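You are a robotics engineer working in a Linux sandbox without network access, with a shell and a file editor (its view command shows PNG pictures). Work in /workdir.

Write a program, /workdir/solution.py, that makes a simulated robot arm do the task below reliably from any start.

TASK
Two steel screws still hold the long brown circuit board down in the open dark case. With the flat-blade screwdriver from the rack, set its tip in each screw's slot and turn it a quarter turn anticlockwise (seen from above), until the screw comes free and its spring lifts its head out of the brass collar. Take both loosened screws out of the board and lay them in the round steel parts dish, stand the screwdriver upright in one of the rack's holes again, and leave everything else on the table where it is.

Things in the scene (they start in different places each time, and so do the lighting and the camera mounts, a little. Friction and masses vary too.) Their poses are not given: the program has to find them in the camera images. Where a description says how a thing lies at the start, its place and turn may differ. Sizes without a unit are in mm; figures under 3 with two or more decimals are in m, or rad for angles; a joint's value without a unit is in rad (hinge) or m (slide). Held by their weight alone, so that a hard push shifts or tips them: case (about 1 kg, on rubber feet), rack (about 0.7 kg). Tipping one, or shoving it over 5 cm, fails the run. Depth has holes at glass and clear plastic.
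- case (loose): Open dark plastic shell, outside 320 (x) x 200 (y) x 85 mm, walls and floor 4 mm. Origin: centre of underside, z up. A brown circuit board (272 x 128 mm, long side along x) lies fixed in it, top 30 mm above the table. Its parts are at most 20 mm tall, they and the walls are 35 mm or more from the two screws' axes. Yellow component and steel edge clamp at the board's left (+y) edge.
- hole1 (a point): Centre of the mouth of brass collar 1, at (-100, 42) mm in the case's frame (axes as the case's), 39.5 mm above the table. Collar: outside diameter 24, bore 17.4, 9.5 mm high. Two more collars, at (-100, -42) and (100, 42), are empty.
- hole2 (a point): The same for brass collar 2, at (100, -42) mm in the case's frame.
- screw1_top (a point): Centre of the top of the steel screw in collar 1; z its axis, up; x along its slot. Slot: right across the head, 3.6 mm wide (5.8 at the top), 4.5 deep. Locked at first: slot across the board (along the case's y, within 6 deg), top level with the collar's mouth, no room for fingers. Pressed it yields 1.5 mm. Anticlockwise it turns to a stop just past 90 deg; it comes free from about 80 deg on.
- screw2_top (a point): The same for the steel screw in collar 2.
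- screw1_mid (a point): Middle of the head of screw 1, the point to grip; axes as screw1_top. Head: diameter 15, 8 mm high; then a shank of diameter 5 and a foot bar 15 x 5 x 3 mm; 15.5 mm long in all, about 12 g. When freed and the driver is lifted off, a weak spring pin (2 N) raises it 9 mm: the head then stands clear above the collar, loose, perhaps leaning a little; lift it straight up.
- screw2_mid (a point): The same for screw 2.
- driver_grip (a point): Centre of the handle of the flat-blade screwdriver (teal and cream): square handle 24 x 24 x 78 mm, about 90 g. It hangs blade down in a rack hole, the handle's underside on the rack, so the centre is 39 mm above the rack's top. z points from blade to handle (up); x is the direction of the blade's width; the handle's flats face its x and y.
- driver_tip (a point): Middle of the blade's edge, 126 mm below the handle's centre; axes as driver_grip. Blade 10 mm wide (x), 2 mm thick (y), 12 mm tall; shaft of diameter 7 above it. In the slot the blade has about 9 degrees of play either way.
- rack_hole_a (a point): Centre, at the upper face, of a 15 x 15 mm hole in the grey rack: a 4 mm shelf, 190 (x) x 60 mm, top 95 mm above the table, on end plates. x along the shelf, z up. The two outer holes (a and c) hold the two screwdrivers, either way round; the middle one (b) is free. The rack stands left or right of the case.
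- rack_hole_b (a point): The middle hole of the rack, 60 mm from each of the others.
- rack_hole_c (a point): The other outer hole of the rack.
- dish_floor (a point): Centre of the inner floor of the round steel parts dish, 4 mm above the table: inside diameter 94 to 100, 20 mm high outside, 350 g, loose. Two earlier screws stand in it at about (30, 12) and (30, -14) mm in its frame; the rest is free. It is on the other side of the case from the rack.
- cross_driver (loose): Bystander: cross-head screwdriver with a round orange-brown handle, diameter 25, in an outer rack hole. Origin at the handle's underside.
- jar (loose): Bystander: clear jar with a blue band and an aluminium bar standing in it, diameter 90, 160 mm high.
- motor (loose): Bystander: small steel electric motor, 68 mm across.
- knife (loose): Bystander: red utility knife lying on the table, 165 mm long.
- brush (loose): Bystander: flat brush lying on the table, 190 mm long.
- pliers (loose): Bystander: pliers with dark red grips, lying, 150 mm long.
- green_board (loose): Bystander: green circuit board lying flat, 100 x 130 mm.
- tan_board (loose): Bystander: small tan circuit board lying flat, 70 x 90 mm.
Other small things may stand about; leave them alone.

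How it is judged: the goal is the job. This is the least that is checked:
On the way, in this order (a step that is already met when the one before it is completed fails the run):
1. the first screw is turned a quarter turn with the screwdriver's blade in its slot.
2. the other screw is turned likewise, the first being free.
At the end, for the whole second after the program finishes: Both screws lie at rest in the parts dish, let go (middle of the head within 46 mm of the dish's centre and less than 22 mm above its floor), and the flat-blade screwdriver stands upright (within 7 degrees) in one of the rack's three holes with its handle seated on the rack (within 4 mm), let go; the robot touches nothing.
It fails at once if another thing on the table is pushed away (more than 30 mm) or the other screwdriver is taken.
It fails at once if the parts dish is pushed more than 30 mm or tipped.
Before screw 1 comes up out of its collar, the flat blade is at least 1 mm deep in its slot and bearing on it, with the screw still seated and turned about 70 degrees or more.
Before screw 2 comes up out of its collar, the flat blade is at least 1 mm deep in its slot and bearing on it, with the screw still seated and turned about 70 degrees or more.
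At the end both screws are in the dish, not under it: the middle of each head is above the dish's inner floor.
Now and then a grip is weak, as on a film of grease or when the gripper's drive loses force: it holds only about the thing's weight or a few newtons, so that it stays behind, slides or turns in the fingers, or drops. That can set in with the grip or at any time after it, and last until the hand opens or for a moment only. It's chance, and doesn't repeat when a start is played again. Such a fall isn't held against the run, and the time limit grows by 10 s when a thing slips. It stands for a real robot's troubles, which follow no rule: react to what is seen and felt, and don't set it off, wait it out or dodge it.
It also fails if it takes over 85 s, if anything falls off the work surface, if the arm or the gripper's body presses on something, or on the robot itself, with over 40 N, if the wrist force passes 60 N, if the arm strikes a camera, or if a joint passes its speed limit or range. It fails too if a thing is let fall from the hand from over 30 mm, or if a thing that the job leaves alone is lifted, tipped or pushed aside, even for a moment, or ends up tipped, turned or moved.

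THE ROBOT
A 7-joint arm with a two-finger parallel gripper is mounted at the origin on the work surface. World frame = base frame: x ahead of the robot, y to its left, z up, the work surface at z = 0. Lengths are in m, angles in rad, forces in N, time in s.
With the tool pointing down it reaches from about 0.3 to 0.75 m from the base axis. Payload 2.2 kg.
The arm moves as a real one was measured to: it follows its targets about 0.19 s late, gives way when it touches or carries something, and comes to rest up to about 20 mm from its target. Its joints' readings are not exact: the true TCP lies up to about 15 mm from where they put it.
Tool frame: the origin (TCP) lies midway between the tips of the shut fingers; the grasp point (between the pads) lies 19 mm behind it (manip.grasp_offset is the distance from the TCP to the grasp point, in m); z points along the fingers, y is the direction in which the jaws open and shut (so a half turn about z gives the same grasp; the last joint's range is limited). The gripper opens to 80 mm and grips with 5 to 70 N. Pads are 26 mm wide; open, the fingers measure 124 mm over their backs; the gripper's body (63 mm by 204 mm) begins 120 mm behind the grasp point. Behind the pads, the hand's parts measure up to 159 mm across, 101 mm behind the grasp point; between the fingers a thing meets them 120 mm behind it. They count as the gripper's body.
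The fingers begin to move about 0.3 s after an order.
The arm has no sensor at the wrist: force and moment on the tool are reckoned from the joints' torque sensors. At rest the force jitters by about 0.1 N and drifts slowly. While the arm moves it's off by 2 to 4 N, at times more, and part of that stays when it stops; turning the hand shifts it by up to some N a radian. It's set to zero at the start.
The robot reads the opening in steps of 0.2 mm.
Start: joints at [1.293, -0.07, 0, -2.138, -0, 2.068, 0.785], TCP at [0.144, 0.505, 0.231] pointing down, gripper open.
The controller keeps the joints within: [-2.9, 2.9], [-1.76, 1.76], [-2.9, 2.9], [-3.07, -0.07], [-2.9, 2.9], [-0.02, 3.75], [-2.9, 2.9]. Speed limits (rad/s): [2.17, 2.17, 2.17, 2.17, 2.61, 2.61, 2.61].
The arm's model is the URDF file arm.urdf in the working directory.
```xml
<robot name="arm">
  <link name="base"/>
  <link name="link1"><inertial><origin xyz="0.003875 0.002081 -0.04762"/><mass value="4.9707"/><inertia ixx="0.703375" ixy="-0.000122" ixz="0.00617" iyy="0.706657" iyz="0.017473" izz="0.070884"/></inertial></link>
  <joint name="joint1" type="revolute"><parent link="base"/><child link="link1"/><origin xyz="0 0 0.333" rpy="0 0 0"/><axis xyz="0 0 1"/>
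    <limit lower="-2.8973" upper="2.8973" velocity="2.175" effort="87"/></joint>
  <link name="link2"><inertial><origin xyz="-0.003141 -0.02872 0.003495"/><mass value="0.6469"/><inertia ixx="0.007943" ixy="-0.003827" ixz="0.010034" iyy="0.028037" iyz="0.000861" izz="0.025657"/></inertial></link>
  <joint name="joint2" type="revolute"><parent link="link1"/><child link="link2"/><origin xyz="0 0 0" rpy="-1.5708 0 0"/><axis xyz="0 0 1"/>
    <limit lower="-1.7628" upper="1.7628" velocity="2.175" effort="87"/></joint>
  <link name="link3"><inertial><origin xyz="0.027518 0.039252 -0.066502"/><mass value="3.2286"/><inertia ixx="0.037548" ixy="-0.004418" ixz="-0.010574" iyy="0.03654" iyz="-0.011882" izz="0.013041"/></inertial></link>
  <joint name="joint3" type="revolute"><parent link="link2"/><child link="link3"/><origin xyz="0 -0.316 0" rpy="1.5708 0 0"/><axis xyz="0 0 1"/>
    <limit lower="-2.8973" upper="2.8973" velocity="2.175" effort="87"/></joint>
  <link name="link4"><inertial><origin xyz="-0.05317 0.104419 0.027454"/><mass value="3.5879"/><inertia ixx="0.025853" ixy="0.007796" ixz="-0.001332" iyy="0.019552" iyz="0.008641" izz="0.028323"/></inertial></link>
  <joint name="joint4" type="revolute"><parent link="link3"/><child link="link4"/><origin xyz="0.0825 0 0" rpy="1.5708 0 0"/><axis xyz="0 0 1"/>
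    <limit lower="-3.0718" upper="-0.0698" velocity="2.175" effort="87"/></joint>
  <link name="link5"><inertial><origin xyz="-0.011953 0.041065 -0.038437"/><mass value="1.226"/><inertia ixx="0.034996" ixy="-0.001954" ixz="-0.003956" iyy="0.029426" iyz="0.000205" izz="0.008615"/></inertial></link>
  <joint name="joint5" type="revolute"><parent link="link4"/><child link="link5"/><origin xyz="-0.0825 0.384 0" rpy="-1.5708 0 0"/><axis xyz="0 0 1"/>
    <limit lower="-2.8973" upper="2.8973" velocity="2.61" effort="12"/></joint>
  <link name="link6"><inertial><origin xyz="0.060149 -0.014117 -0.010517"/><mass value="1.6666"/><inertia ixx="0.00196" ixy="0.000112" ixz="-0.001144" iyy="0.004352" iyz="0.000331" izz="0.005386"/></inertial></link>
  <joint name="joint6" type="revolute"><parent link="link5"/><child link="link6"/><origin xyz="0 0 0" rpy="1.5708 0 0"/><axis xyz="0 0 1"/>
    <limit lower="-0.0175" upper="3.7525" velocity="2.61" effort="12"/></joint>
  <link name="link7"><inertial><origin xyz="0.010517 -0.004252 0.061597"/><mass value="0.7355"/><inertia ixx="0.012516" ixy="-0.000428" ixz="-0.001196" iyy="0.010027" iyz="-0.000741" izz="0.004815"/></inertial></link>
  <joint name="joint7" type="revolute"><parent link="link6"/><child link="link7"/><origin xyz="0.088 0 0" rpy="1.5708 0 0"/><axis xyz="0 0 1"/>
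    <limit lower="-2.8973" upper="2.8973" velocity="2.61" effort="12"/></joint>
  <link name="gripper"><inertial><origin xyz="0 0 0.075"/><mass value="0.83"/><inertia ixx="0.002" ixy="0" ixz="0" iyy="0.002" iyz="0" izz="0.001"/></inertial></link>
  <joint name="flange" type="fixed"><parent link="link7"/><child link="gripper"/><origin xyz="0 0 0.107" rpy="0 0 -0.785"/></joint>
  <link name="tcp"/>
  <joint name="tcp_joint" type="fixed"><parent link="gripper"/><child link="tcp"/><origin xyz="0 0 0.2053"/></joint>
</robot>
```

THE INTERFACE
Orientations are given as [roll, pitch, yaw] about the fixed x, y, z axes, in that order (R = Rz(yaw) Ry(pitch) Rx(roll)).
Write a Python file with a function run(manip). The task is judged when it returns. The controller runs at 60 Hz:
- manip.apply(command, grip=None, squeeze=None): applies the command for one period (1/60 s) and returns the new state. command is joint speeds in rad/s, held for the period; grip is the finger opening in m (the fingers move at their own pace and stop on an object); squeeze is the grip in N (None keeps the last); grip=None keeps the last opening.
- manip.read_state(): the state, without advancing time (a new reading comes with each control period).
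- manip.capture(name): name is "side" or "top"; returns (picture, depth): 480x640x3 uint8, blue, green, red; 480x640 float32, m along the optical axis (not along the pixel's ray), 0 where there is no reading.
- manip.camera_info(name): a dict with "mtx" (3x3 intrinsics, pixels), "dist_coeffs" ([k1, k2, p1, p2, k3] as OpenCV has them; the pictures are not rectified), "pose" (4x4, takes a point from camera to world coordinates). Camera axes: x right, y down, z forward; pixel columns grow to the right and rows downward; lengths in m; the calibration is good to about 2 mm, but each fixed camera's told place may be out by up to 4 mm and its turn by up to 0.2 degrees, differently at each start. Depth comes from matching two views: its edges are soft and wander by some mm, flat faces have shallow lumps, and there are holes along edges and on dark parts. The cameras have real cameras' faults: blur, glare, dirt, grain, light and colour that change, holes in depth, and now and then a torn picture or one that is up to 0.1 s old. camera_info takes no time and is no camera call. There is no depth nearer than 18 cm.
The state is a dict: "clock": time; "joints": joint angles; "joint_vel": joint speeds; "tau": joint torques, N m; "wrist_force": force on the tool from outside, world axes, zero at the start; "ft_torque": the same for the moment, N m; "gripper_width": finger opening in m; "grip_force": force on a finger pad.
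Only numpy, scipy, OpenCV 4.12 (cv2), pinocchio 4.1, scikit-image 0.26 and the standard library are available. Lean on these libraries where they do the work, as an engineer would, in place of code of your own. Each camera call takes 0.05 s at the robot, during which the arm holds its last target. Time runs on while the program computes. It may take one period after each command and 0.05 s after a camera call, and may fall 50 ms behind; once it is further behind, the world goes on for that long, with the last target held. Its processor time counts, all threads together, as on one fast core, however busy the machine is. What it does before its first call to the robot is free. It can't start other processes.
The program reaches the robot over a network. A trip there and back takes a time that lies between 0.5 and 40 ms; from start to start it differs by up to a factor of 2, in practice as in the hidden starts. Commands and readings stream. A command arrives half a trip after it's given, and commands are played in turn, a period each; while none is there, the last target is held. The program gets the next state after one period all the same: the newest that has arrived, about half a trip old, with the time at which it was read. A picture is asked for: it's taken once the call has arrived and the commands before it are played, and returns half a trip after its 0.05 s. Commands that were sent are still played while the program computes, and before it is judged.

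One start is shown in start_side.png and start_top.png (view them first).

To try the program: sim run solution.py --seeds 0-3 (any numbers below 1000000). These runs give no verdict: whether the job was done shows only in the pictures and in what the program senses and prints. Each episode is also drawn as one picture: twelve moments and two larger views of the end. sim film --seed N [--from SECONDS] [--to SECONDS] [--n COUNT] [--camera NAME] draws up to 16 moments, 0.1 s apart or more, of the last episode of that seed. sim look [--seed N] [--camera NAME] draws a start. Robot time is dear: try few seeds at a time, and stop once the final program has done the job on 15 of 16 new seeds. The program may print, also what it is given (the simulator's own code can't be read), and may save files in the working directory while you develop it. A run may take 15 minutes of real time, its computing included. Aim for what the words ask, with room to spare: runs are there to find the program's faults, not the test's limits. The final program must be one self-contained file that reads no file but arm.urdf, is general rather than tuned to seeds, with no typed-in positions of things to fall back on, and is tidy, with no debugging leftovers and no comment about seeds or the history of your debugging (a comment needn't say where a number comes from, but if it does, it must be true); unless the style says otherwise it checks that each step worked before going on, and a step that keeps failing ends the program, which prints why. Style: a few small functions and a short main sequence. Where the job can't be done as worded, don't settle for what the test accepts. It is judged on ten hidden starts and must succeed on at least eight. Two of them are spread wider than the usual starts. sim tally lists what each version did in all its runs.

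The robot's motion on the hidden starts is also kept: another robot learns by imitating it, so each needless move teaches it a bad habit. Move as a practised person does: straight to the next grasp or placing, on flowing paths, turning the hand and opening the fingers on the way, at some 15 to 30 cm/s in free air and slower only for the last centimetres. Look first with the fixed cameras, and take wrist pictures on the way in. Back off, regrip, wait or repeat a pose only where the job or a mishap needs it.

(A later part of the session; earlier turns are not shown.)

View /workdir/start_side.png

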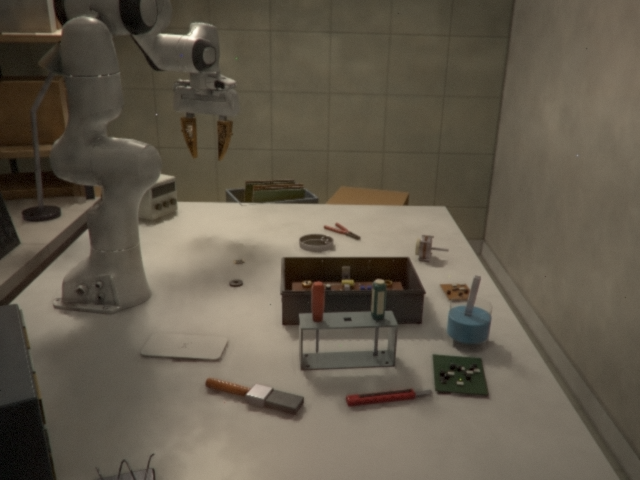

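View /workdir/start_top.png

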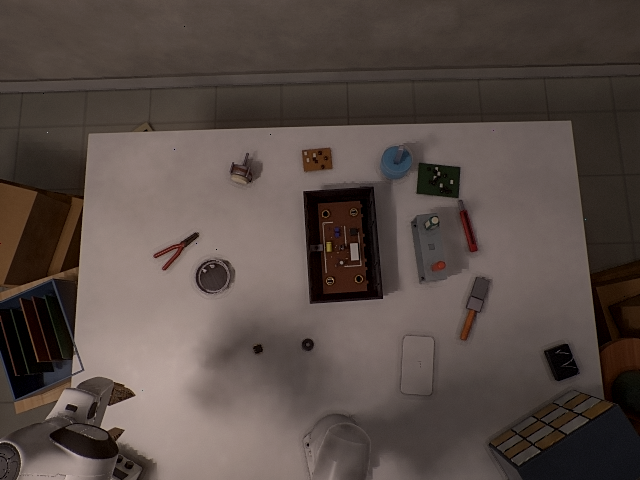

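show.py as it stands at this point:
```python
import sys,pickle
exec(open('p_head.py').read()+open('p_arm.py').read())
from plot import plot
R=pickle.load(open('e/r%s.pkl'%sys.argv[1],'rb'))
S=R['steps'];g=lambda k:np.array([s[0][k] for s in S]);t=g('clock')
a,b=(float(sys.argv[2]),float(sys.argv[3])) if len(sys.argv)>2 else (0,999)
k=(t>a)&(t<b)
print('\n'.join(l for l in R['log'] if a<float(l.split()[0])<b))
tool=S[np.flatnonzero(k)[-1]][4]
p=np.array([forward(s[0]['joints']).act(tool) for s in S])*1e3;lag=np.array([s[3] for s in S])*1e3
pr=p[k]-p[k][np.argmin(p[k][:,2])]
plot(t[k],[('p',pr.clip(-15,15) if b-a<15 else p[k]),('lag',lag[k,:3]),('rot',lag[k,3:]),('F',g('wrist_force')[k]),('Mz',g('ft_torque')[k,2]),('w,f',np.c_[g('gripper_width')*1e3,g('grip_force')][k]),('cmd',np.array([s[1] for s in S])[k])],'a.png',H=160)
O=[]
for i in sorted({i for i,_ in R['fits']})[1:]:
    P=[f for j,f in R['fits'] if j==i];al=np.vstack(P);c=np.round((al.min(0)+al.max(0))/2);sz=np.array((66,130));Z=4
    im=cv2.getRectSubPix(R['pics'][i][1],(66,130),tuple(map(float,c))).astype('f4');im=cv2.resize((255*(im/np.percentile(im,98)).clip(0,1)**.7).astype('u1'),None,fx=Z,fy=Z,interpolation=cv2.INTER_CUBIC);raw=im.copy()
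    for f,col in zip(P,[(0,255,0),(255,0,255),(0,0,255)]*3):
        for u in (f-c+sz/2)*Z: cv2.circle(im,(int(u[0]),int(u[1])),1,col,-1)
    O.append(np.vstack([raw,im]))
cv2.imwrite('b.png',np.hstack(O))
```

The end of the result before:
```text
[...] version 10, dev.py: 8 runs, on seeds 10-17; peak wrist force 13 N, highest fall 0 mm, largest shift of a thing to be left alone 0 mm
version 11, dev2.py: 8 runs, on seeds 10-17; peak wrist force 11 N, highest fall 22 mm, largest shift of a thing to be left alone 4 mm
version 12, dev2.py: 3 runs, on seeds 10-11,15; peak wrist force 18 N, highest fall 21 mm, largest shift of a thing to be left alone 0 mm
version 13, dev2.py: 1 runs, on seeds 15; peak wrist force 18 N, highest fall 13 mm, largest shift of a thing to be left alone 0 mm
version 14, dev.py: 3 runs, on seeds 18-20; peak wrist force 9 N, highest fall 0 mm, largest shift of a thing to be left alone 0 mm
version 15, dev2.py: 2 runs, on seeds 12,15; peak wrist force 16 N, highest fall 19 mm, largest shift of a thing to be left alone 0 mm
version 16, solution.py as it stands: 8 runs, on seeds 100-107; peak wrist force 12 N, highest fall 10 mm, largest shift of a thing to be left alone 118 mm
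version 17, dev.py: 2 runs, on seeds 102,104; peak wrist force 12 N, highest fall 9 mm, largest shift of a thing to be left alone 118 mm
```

```bash
cd /workdir && cat plot.py; cat > lift.py <<'E'
import sys,pickle,glob,os,re
exec(open('p_head.py').read()+open('p_arm.py').read())
np.set_printoptions(precision=1,suppress=True,linewidth=220)
fs=sorted(glob.glob('e/r*.pkl'),key=os.path.getmtime)
if len(sys.argv)>1: fs=['e/r%s.pkl'%k for k in sys.argv[1:]]
def nums(l): return [float(x) for x in re.findall(r'-?\d+\.?\d*(?:e-?\d+)?',l)]
for f in fs:
    R=pickle.load(open(f,'rb'));S=R['steps'];t=np.array([s[0]['clock'] for s in S])
    L=R['log'];tk=[l for l in L if ' took' in l][0];t0=float(tk.split()[0])
    sc=nums([l for l in L if ' scene' in l][0]);ry=sc[8];hole=np.array(sc[9:12])
    xs=[l for l in L if l.split()[1]=='x']
    x=np.array(nums(xs[0])[1:])/1e3 if xs else np.zeros(20)
    i0=np.searchsorted(t,t0);A=rot_z(ry)
    tip=np.array([forward(s[0]['joints']).act(np.array([0,0,.126])) for s in S[i0:i0+120]]);tip=(tip-tip[0])@A*1e3
    ic=i0-40
    c=(forward(S[i0][0]['joints']).translation-forward(S[i0-25][0]['joints']).translation)@A*1e3
    F=np.array([s[0]['wrist_force'] for s in S[i0:i0+120]])@A;lag=np.array([s[3][2] for s in S[i0:i0+120]])*1e3
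    T=np.array([s[0]['ft_torque'] for s in S[i0:i0+120]])@A
    j=np.argmax(tip[:,2]>70);k=np.argmax(tip[:,2]>100)
    Rm=A.T@forward(S[i0][0]['joints']+x[:7]).rotation
    u=[l for l in L if ' upd' in l and l.split()[0]==tk.split()[0]]
    print(f[3:-4],'hole',hole[:2]*1e3,'ry%4.0f'%np.degrees(ry),'tip70',tip[j,:2],'tilt',Rm[:2,2]*126,'close',c[:2],'Fx',np.array([F[0,0],F[j,0]]),'Fzmin %.1f'%(F[j:k+1,2].min()-np.median(F[5:j,2])),'lag %.1f'%lag[j:k+1].max(), u[0].split('[')[1][:22] if u else '')
E
python lift.py
```

```bash
cd /workdir && python show.py 3891117 4.2 7.2
```

```text
import cv2,numpy as np
def plot(t,rows,fn,W=1500,H=190):
    out=[]
    for name,Y in rows:
        Y=np.asarray(Y,float).reshape(len(t),-1);im=np.full((H,W,3),255,'u1');lo,hi=np.nanmin(Y),np.nanmax(Y);hi+=1e-9
        X=((t-t[0])/(t[-1]-t[0])*(W-70)+60)
        st=1 if t[-1]-t[0]<40 else 2
        for s in np.arange(np.ceil(t[0]),t[-1],st):
            x=int(np.interp(s,t,X));cv2.line(im,(x,0),(x,H),(230,)*3);cv2.putText(im,'%d'%s,(x,H-3),0,.35,(0,0,0))
        for v in np.linspace(lo,hi,5):
            y=int(H-12-(v-lo)/(hi-lo)*(H-24));cv2.line(im,(60,y),(W,y),(230,)*3);cv2.putText(im,'%.4g'%v,(0,y+3),0,.38,(0,0,0))
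        for k in range(Y.shape[1]):
            y=H-12-(Y[:,k]-lo)/(hi-lo)*(H-24)
            cv2.polylines(im,[np.c_[X,y].astype('i4')],False,[(0,0,220),(0,160,0),(220,0,0),(0,160,200),(200,0,200),(160,160,0),(0,0,0)][k],1,cv2.LINE_AA)
        cv2.putText(im,name,(70,12),0,.5,(0,0,0));out.append(im)
    cv2.imwrite(fn,np.vstack(out))
Traceback (most recent call last):
  File "/workdir/lift.py", line 9, in <module>
    L=R['log'];tk=[l for l in L if ' took' in l][0];t0=float(tk.split()[0])
                  ~~~~~~~~~~~~~~~~~~~~~~~~~~~~~~^^^
IndexError: list index out of range
```

```text
5.58 took 21.840 49.993
5.58 upd [ 0.117  0.459 10.066] [ 4.352 19.969 30.051] 0.126
5.58 upd [-0.283] [3.946] 0.005
```

```bash
cd /workdir && sed -i "s/    L=R\['log'\];tk=/    L=R['log']\n    if not any(' took' in l for l in L): continue\n    tk=/" lift.py && python lift.py
```

View /workdir/a.png

```text
3632236 hole [445. 312.] ry   8 tip70 [0.8 0.5] tilt [-1.  -0.2] close [0.1 0.1] Fx [-0.5  0.5] Fzmin -0.1 lag 0.0 -0.175  0.2    9.515] 
3728567 hole [488. 312.] ry   6 tip70 [0.9 0.5] tilt [-0.6  0. ] close [0.1 0.1] Fx [0.2 0.1] Fzmin 0.5 lag 0.1 -0.192  0.168  9.511] 
3559183 hole [537. 290.] ry   7 tip70 [0.9 0.4] tilt [-0.8  0.1] close [0.2 0. ] Fx [-1.7 -1.4] Fzmin 1.0 lag 0.3 -0.236  0.112  9.516] 
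3593997 hole [ 457. -371.] ry  -2 tip70 [ 0.8 -0.6] tilt [-0.5  0.8] close [-0.  0.] Fx [1.4 1.6] Fzmin 0.3 lag 0.3 0.091 0.203 9.905] 
3457879 hole [ 381. -192.] ry   1 tip70 [ 0.7 -0.3] tilt [-0.7  0.3] close [ 0.1 -0.1] Fx [-0.3 -1. ] Fzmin -0.7 lag -0.7 0.277 0.414 9.621] 
3834931 hole [608. 242.] ry  -2 tip70 [1.1 0.6] tilt [-0.9  0.2] close [-0.   0.2] Fx [0.8 1.1] Fzmin -0.3 lag 0.8 -0.206  0.226  9.678] 
3888975 hole [ 479. -303.] ry   0 tip70 [ 0.8 -0.3] tilt [-0.7  0.9] close [ 0.1 -0.1] Fx [0.6 0.2] Fzmin 1.0 lag 0.0 0.161 0.456 9.625] 
3477415 hole [387. 364.] ry  11 tip70 [0.6 0.4] tilt [-1.4 -0.5] close [0.1 0.1] Fx [1.1 0.2] Fzmin 0.6 lag 0.3 -0.111  0.006  9.523] 
3647931 hole [ 392. -289.] ry -10 tip70 [ 0.6 -0.3] tilt [-0.9  0.7] close [ 0.1 -0.1] Fx [-0.8  1. ] Fzmin 0.3 lag -0.3 -0.205 -0.134  9.493] 
3718268 hole [ 579. -335.] ry   7 tip70 [ 1.  -0.7] tilt [-0.6  1.4] close [-0.2  0.2] Fx [ 1.1 -0.8] Fzmin -0.4 lag 0.1  0.05   0.338 10.406] 
3555807 hole [ 419. -298.] ry  10 tip70 [0. 0.] tilt [-0.6  0.9] close [ 0.1 -0.1] Fx [-1. -1.] Fzmin nan lag -0.5 0.097 0.196 9.503] 
3584844 hole [497. 236.] ry   7 tip70 [0.8 0.1] tilt [-0.8  0.1] close [0.2 0.1] Fx [-2.4 -2.2] Fzmin 0.4 lag 0.5  0.161 -0.452  9.51 ] 
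3800277 hole [ 517. -305.] ry   3 tip70 [ 0.9 -0.4] tilt [-0.6  1.1] close [-0.1  0. ] Fx [0.  1.1] Fzmin 0.2 lag 0.2  0.161  0.428 10.073] 
3896966 hole [ 437. -220.] ry -11 tip70 [ 0.6 -0.2] tilt [-0.8  0.4] close [ 0.2 -0.1] Fx [ 0.2 -0.1] Fzmin 0.1 lag 0.1 0.108 0.243 9.467] 
3687505 hole [367. 400.] ry  -1 tip70 [0.5 0.6] tilt [-0.7 -0.2] close [0.2 0.1] Fx [-2.1 -1.2] Fzmin 0.6 lag 0.3  0.195 -0.276  9.518] 
numpy/_core/fromnumeric.py:3860: RuntimeWarning: Mean of empty slice.
  return _methods._mean(a, axis=axis, dtype=dtype,
numpy/_core/_methods.py:144: RuntimeWarning: invalid value encountered in scalar divide
  ret = ret.dtype.type(ret / rcount)
Traceback (most recent call last):
  File "/workdir/lift.py", line 24, in <module>
    print(f[3:-4],'hole',hole[:2]*1e3,'ry%4.0f'%np.degrees(ry),'tip70',tip[j,:2],'tilt',Rm[:2,2]*126,'close',c[:2],'Fx',np.array([F[0,0],F[j,0]]),'Fzmin %.1f'%(F[j:k+1,2].min()-np.median(F[5:j,2])),'lag %.1f'%lag[j:k+1].max(), u[0].split('[')[1][:22] if u else '')
                                                                                                                                                                ~~~~~~~~~~~~~~^^
ValueError: zero-size array to reduction operation minimum which has no identity
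```

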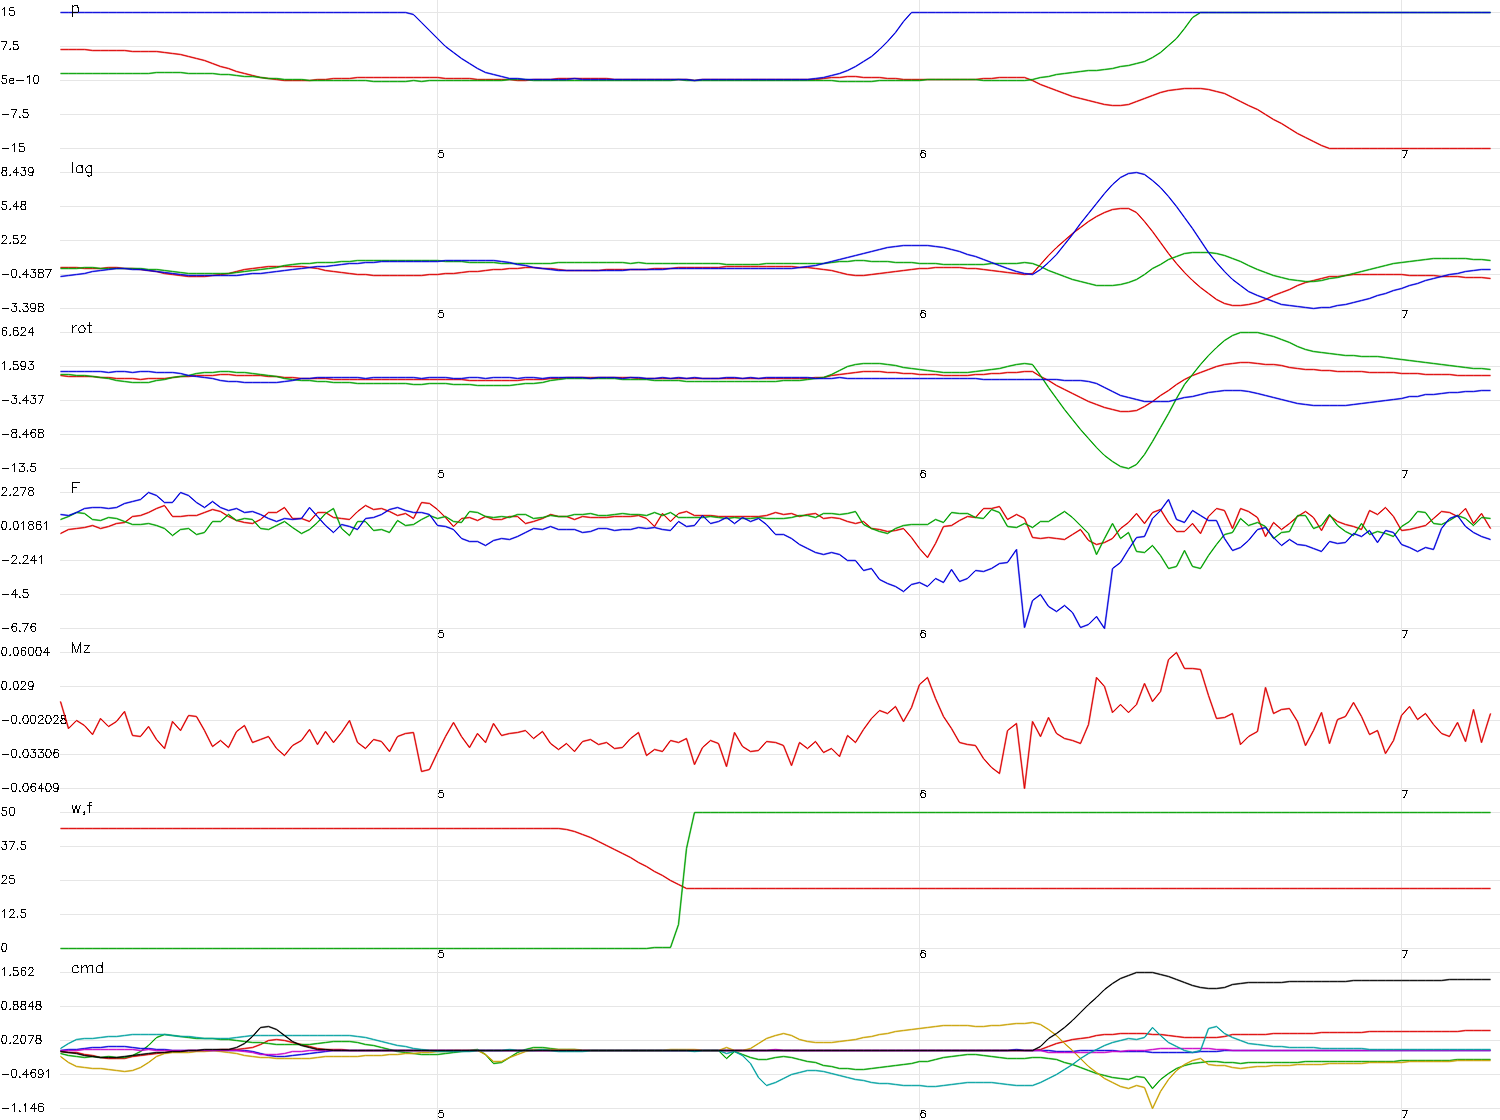

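```bash
cd /workdir && sed -i "s/j=np.argmax(tip\[:,2\]>70);k=np.argmax(tip\[:,2\]>100)/j=np.argmax(tip[:,2]>66);k=np.argmax(tip[:,2]>100)\n    if k<=j: continue/" lift.py && python lift.py 2>&1 | tail -9; cat > l2.py <<'E'
import sys,pickle
exec(open('p_head.py').read())
O=[]
for k in sys.argv[1:]:
    R=pickle.load(open('e/r%s.pkl'%k,'rb'))
    print(k);print('\n'.join(l for l in R['log'] if float(l.split()[0])<9.5))
E
python l2.py 3891117 3598895
```

```text
3477415 hole [387. 364.] ry  11 tip70 [0.5 0.3] tilt [-1.4 -0.5] close [0.1 0.1] Fx [1.1 0.5] Fzmin 0.4 lag 0.6 -0.111  0.006  9.523] 
3647931 hole [ 392. -289.] ry -10 tip70 [ 0.6 -0.3] tilt [-0.9  0.7] close [ 0.1 -0.1] Fx [-0.8  0.6] Fzmin 0.3 lag -0.1 -0.205 -0.134  9.493] 
3718268 hole [ 579. -335.] ry   7 tip70 [ 1.  -0.7] tilt [-0.6  1.4] close [-0.2  0.2] Fx [1.1 0.2] Fzmin -0.3 lag 0.3  0.05   0.338 10.406] 
3584844 hole [497. 236.] ry   7 tip70 [0.7 0.1] tilt [-0.8  0.1] close [0.2 0.1] Fx [-2.4 -1.8] Fzmin 0.4 lag 0.9  0.161 -0.452  9.51 ] 
3800277 hole [ 517. -305.] ry   3 tip70 [ 0.8 -0.4] tilt [-0.6  1.1] close [-0.1  0. ] Fx [ 0.  -0.2] Fzmin 0.0 lag 0.4  0.161  0.428 10.073] 
3896966 hole [ 437. -220.] ry -11 tip70 [ 0.5 -0.1] tilt [-0.8  0.4] close [ 0.2 -0.1] Fx [ 0.2 -0. ] Fzmin 0.1 lag 0.4 0.108 0.243 9.467] 
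3687505 hole [367. 400.] ry  -1 tip70 [0.5 0.5] tilt [-0.7 -0.2] close [0.2 0.1] Fx [-2.1 -1.6] Fzmin -0.2 lag 0.7  0.195 -0.276  9.518] 
3598895 hole [513. 294.] ry  -0 tip70 [0.7 0.4] tilt [-0.1  0.4] close [0.3 0.2] Fx [ 0.3 -1. ] Fzmin -12.5 lag 2.9 -0.32   0.122  9.571] 
3891117 hole [ 500. -196.] ry  11 tip70 [ 0.6 -0.3] tilt [-0.9  0.9] close [-0.  0.] Fx [0.7 0.8] Fzmin -3.9 lag 3.9  0.117  0.459 10.066] 
3891117
0.48 strength 8.687
0.60 strength 7.330
0.60 scene [0.513 0.085 0.   ] -0.078 [ 0.442 -0.207 -0.   ] 0.197 [ 0.5   -0.196  0.095] [0.606 0.312 0.004]
0.65 see [-3.125  3.25 ] 9.305
0.65 upd [-3.125  3.25 ] [1.71  1.748] 6.795
0.65 see [-0.625 -0.25 ] 7.519
0.65 upd [-0.625 -0.25 ] [0.635 0.983] 1.036
0.65 see [0.125 0.875] 4.801
0.65 upd [0.125 0.875] [1.656 1.55 ] 0.329
4.17 see [3.625 1.125] 7.977
4.17 upd [3.625 1.125] [1.768 1.158] 7.009
5.58 took 21.840 49.993
5.58 upd [ 0.117  0.459 10.066] [ 4.352 19.969 30.051] 0.126
5.58 upd [-0.283] [3.946] 0.005
8.79 see [-0.375 -0.625] 6.089
8.79 upd [-0.375 -0.625] [0.463 1.266] 0.949
8.79 see [-3.375 -1.375] 8.811
8.79 upd [-3.375 -1.375] [1.561 5.04 ] 4.687
8.79 see [-0.375 -1.125] 9.005
8.79 upd [-0.375 -1.125] [0.725 5.027] 0.314
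8.79 x [  5.224   7.599   5.08   -2.147   2.213   0.372   0.021   4.775   2.087  -0.368  -3.582  -2.556  -4.18   -1.721   2.534   1.993  -7.805  -0.002 -12.417  -8.023]
3598895
0.48 strength 7.549
0.59 strength 4.489
0.64 scene [0.547 0.084 0.   ] -0.146 [ 0.573  0.293 -0.   ] -0.002 [0.513 0.294 0.095] [ 0.658 -0.208  0.004]
0.64 see [ 2.25  -0.375] 10.840
0.64 upd [ 2.25  -0.375] [1.722 1.76 ] 1.753
0.64 see [-0.125 -0.375] 8.130
0.64 upd [-0.125 -0.375] [0.586 0.929] 0.208
0.64 see [-3.375  0.375] 7.425
0.64 upd [-3.375  0.375] [1.672 1.574] 4.092
2.89 see [-0.25 -3.75] 5.956
2.89 upd [-0.25 -3.75] [0.696 0.925] 17.606
4.34 took 21.840 49.955
4.34 upd [-0.32   0.122  9.571] [ 2.03  20.44  30.063] 0.127
4.34 upd [-0.459] [3.941] 0.014
6.83 see [-0.75   1.125] 7.913
6.83 upd [-0.75   1.125] [0.662 1.311] 1.870
6.83 see [-0.625 -1.125] 8.034
6.83 upd [-0.625 -1.125] [1.46  5.045] 0.219
6.83 see [-0.5  -1.25] 8.940
6.83 upd [-0.5  -1.25] [0.69  5.029] 0.579
6.83 x [ 4.533 -4.799  4.541 -1.893  2.135 -2.482  0.012 -4.135  2.11   0.19   2.093 -0.244  0.938  0.161 -2.411 -1.066  0.787  0.004 -9.962 -4.667]
8.51 pressed True False [ 1.729  0.255 -7.499]
8.51 upd [-1.674 -0.504  1.499] [1.797 3.793 1.106] 2.726
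```

```bash
cd /workdir && cat > x1.py <<'E'

def _run(manip):
    top, side = Camera(manip, "top"), Camera(manip, "side")
    arm = Arm(manip)
    scene, cal = Scene(top), Calibration(arm, side)
    cal.see_scene(scene); cal.see_hand()
    d = Screwdriver(arm, cal, scene); d.take(); arm.lead_in = []
    side.look(); side.look()
    _R['X'] = dict(first=side.first, px=[cal.pixels(cal.x, scene.hole + v) for v in (0*UP, .01*UP, .02*UP, .01 * UP + rot_z(scene.rack_yaw)[:,0]*.001)], ry=scene.rack_yaw, nominal=min(scene.on_rack(np.array([(-0.06, 0, RACK_TOP), (0.06, 0, RACK_TOP)])), key=lambda h: apart(h, scene.hole)), hole=scene.hole)
    ax = np.r_[rot_z(scene.rack_yaw)[:, 0], 0]; p = arm.above(.004)
    arm.move((p, .05)); _R['X']['i'] = [len(_R['steps'])]
    for s in (1, -1):
        arm.move((p + s * .009 * ax, .012), until=lambda: s * arm.lag[:3] @ ax[:3] > .0022, ease=.2); _R['X']['i'].append(len(_R['steps'])); side.look()
    arm.move((p, .03))
E
cat dev.py x1.py > dev3.py; sim run dev3.py --seeds 100-105 2>&1 | grep -v "^$" | tail -50
```

```text
seed 100: ran (9.92 s, 0.38 s of it while the program computed)
  peaks (forces smoothed over 0.04 s; joint_speed as a share of its limit): {'wrist_N': 2.8, 'joint_speed': 0.43}
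  printed:
    KEY 3752877
    5.97 took 22.464 49.744
seed 101: ran (10.36 s, 0.37 s of it while the program computed)
  peaks (forces smoothed over 0.04 s; joint_speed as a share of its limit): {'wrist_N': 2.56, 'joint_speed': 0.37}
  printed:
    KEY 3802732
    5.60 took 22.464 49.999
seed 102: ran (9.35 s, 0.36 s of it while the program computed)
  peaks (forces smoothed over 0.04 s; joint_speed as a share of its limit): {'wrist_N': 2.45, 'joint_speed': 0.36}
  printed:
    KEY 3891117
    5.59 took 21.840 49.992
seed 103: ran (8.97 s, 0.35 s of it while the program computed)
  peaks (forces smoothed over 0.04 s; joint_speed as a share of its limit): {'wrist_N': 2.51, 'joint_speed': 0.26}
  printed:
    KEY 3680855
    4.22 took 21.840 49.941
    4.34 WEAK 26.717
seed 104: ran (9.2 s, 0.33 s of it while the program computed)
  peaks (forces smoothed over 0.04 s; joint_speed as a share of its limit): {'wrist_N': 2.49, 'joint_speed': 0.28}
  printed:
    KEY 3598895
    4.33 took 21.996 49.883
seed 105: ran (7.93 s, 0.34 s of it while the program computed)
  peaks (forces smoothed over 0.04 s; joint_speed as a share of its limit): {'wrist_N': 2.44, 'joint_speed': 0.31}
  printed:
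    KEY 3645362
    3.83 took 21.840 49.697
seed 100 drawn, picture: /workdir/pics/film_75_100.png
seed 101 drawn, picture: /workdir/pics/film_75_101.png
seed 102 drawn, picture: /workdir/pics/film_75_102.png
seed 103 drawn, picture: /workdir/pics/film_75_103.png
seed 104 drawn, picture: /workdir/pics/film_75_104.png
seed 105 drawn, picture: /workdir/pics/film_75_105.png
6 run
```

```bash
cd /workdir && cat > x2.py <<'E'
import sys,pickle
exec(open('p_head.py').read()+open('p_arm.py').read())
from plot import plot
np.set_printoptions(precision=2,suppress=True,linewidth=220)
O=[];P=[]
def shift(a,b,px,size):
    Z=8
    def patch(im,s): return cv2.resize(cv2.getRectSubPix(np.float32(im),s,tuple(px)),None,fx=Z,fy=Z,interpolation=cv2.INTER_CUBIC)
    r=cv2.matchTemplate(patch(b,(size[0]+8,size[1]+2)),patch(a,size),cv2.TM_CCOEFF_NORMED)
    _,m,_,l=cv2.minMaxLoc(r);return (np.array(l)/Z-(4,1)),m
for k in '3752877 3802732 3891117 3680855 3598895 3645362'.split():
    R=pickle.load(open('e/r%s.pkl'%k,'rb'));X=R['X'];S=R['steps'];A=rot_z(X['ry'])
    pics=[p for p in R['pics'] if p[0]=='side'][-4:]
    per=X['px'][3]-X['px'][1]
    pos=[forward(p[3]['joints']).translation@A*1e3 for p in pics]
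    print(k,'hole-nominal',(X['hole']-X['nominal'])@A*1e3,'px/mm',per,'moved',[round(p[0]-pos[0][0],1) for p in pos])
    for size,px in (((19,11),X['px'][1]),((17,9),X['px'][1]),((17,7),(X['px'][1]*.8+X['px'][2]*.2))):
        print('   ',size,*['%5.1f (%.2f)'%(s[0]/per[0],m) for s,m in (shift(X['first'],p[1],px,size) for p in pics)])
    O.append(np.hstack([cv2.resize(cv2.getRectSubPix(np.float32(im),(48,40),tuple(X['px'][1])),None,fx=5,fy=5,interpolation=cv2.INTER_CUBIC) for im in [X['first']]+[p[1] for p in pics]]))
    i=X['i'];sl=S[i[0]:i[2]]
    x=np.array([forward(s[0]['joints']).translation@A*1e3-pos[0] for s in sl])[:,0];F=np.array([s[0]['wrist_force']@A for s in sl])[:,0];lag=np.array([s[3][:3]@A for s in sl])[:,0]*1e3
    plot(np.arange(len(x))/60,[('x,F,lag',np.c_[x,F*3,lag*3])],'t.png',W=700,H=250);P.append(cv2.imread('t.png'))
cv2.imwrite('b.png',np.vstack(O).clip(0,255).astype('u1'));cv2.imwrite('a.png',np.vstack([np.hstack(P[i:i+2]) for i in (0,2,4)]))
E
python x2.py
```

View /workdir/b.png

View /workdir/a.png

```text
3752877 hole-nominal [-0.53 -1.49  0.  ] px/mm [ 0.49 -0.02] moved [np.float64(0.0), np.float64(-0.0), np.float64(4.1), np.float64(3.1)]
    (19, 11)   0.3 (0.99)   0.3 (0.99)   3.8 (0.95)   3.8 (0.96)
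    (17, 9)   0.3 (0.99)   0.3 (0.99)   3.8 (0.95)   3.8 (0.96)
    (17, 7)   0.3 (0.99)   0.3 (0.99)   4.0 (0.95)   4.0 (0.95)
3802732 hole-nominal [0. 0. 0.] px/mm [ 0.49 -0.03] moved [np.float64(0.0), np.float64(0.0), np.float64(5.5), np.float64(-2.8)]
    (19, 11)  -0.8 (0.99)  -0.8 (0.99)   4.1 (0.98)  -3.3 (0.94)
    (17, 9)  -0.8 (0.99)  -0.8 (0.99)   3.9 (0.98)  -3.3 (0.94)
    (17, 7)  -0.8 (0.99)  -0.8 (0.99)   3.9 (0.98)  -3.3 (0.93)
3891117 hole-nominal [-0.59 -0.39  0.  ] px/mm [ 0.46 -0.05] moved [np.float64(0.0), np.float64(-0.0), np.float64(2.7), np.float64(1.8)]
    (19, 11)   1.4 (0.98)   1.4 (0.99)   3.3 (0.95)   3.6 (0.94)
    (17, 9)   1.4 (0.99)   1.4 (0.99)   3.3 (0.95)   3.6 (0.93)
    (17, 7)   1.4 (0.99)   1.4 (0.99)   3.6 (0.95)   3.6 (0.94)
3680855 hole-nominal [-1.14  0.84  0.  ] px/mm [0.34 0.02] moved [np.float64(0.0), np.float64(0.0), np.float64(8.0), np.float64(-0.9)]
    (19, 11)  -3.0 (0.90)  -3.0 (0.89)   4.4 (0.90)  -3.3 (0.89)
    (17, 9)  -3.3 (0.90)  -3.3 (0.90)   4.4 (0.89)  -3.7 (0.88)
    (17, 7)  -3.3 (0.92)  -3.3 (0.92)   4.4 (0.92)  -3.7 (0.90)
3598895 hole-nominal [-0.   0.5  0. ] px/mm [ 0.35 -0.01] moved [np.float64(0.0), np.float64(0.0), np.float64(8.1), np.float64(-1.4)]
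    (19, 11)  -3.5 (0.91)  -3.5 (0.90)   4.3 (0.94)  -4.3 (0.93)
    (17, 9)  -3.5 (0.93)  -3.5 (0.92)   4.3 (0.95)  -3.9 (0.94)
    (17, 7)  -3.5 (0.93)  -3.5 (0.93)   4.3 (0.96)  -4.3 (0.94)
3645362 hole-nominal [ 0.5 -0.   0. ] px/mm [ 0.33 -0.01] moved [np.float64(0.0), np.float64(-0.0), np.float64(5.6), np.float64(4.5)]
    (19, 11)  -0.4 (0.98)  -0.4 (0.98)   4.5 (0.98)   4.5 (0.98)
    (17, 9)  -0.4 (0.98)  -0.8 (0.98)   4.5 (0.98)   4.5 (0.98)
    (17, 7)  -0.4 (0.98)  -0.8 (0.98)   4.5 (0.99)   4.5 (0.99)
```

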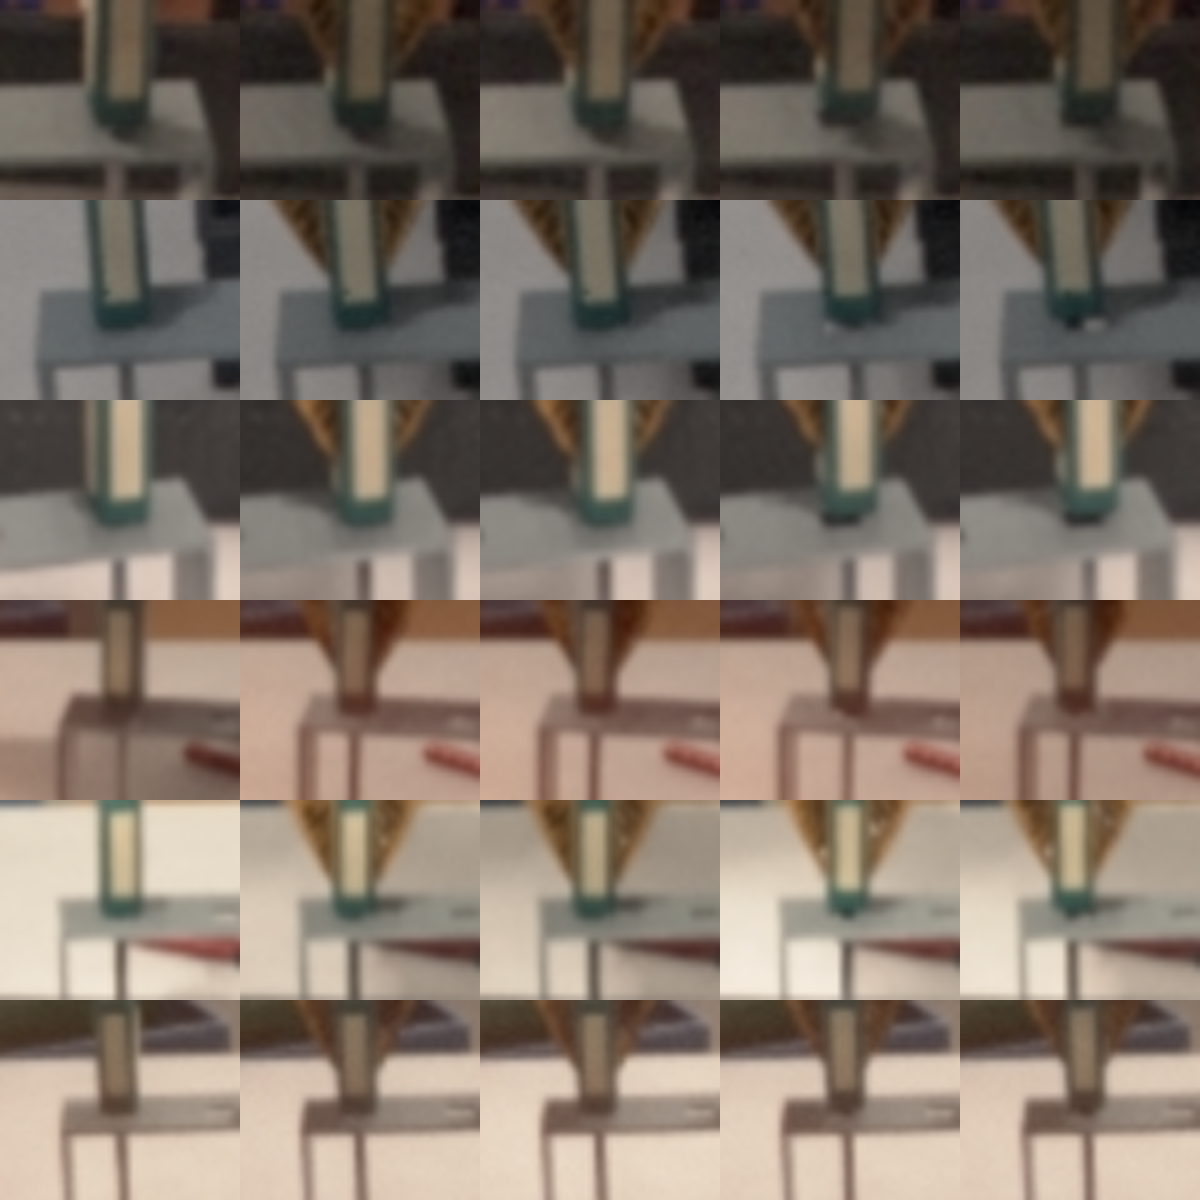

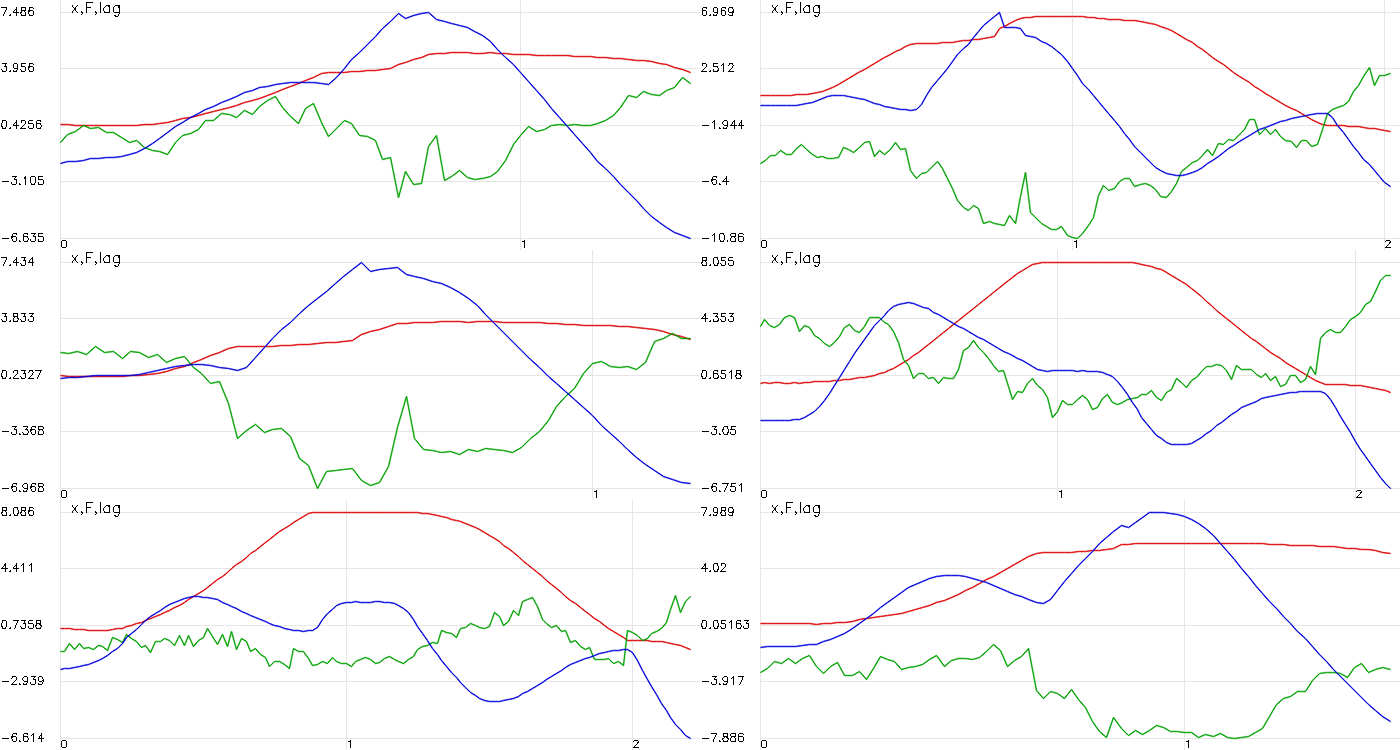

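```bash
cd /workdir && cat > x3.py <<'E'
import sys,pickle
exec(open('p_head.py').read()+open('p_vis.py').read()+open('p_arm.py').read()+open('p_cal.py').read())
np.set_printoptions(precision=2,suppress=True,linewidth=220)
LG=[]
def LOG(*a,pic=None):
    if a[0]=='see': LG.append(a[1])
class M:
    def __init__(s,R): s.R=R;s.i=0
    def camera_info(s,n): return s.R['info'][n]
    def capture(s,n):
        p=s.R['pics'][s.i];s.i+=1;assert p[0]==n;s.st=p[3];return p[1],(np.float32(p[2]) if p[2] is not None else None)
class A: pass
for k,truth in zip('3752877 3802732 3891117 3680855 3598895 3645362'.split(),(.3,-.6,1.7,-3.4,-3.5,-.7)):
    R=pickle.load(open('e/r%s.pkl'%k,'rb'));out=[]
    for mode in (0,1,2):
        LG.clear()
        m=M(R);top,side=Camera(m,'top'),Camera(m,'side');arm=A();arm.joints=m.st['joints'];arm.width=m.st['gripper_width'];arm.pose=[0,0,0,START[0]]
        sc=Scene(top);cal=Calibration(arm,side);cal.see_scene(sc)
        if mode==1: cal.see(lambda x,p:p@rot_z(sc.rack_yaw).T+sc.hole+.039*UP,[HANDLE],(.3,2.))
        if mode==2: cal.see(lambda x,p:p@rot_z(sc.rack_yaw).T+sc.hole+.039*UP,[HANDLE],(.15,2.))
        cal.see_hand();side.look();arm.joints=m.st['joints'];arm.width=m.st['gripper_width'];arm.pose=[0,0,0,sc.rack_yaw+1.57];cal.see_hand()
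        side.look();arm.joints=m.st['joints']
        out.append(((cal.hand(cal.x,CENTRE)-sc.hole)@rot_z(sc.rack_yaw))[0]*1e3-truth)
        if mode==1: print('   ',np.array(LG).tolist())
    print(k,np.array(out))
E
python x3.py; python show.py 3598895 0 5 >/dev/null
```

View /workdir/b.png

```text
    [[-0.625, 1.25], [-0.75, -0.75], [-1.375, -1.125], [-2.875, 1.375], [2.75, 1.5]]
3752877 [-0.32  1.38  1.65]
    [[-1.125, 2.75], [0.375, 0.125], [0.5, 1.5], [-2.25, 1.625], [2.5, -0.375]]
3802732 [ 0.33 -0.19 -0.44]
    [[-3.125, 3.25], [-0.625, -0.25], [-0.875, 1.375], [0.25, 0.75], [4.0, 1.125]]
3891117 [-1.89 -0.79 -0.15]
    [[-2.0, -1.5], [0.25, -1.0], [0.5, 0.625], [-2.25, 0.375], [1.125, -0.375]]
3680855 [4.05 3.09 3.66]
    [[2.25, -0.375], [-0.125, -0.375], [0.375, 0.875], [-3.625, 0.375], [-0.5, -3.625]]
3598895 [3.69 2.96 2.53]
    [[-0.5, 2.625], [0.0, -0.625], [-0.5, 0.5], [0.125, -0.25], [0.25, 0.375]]
3645362 [1.03 1.76 2.15]
```

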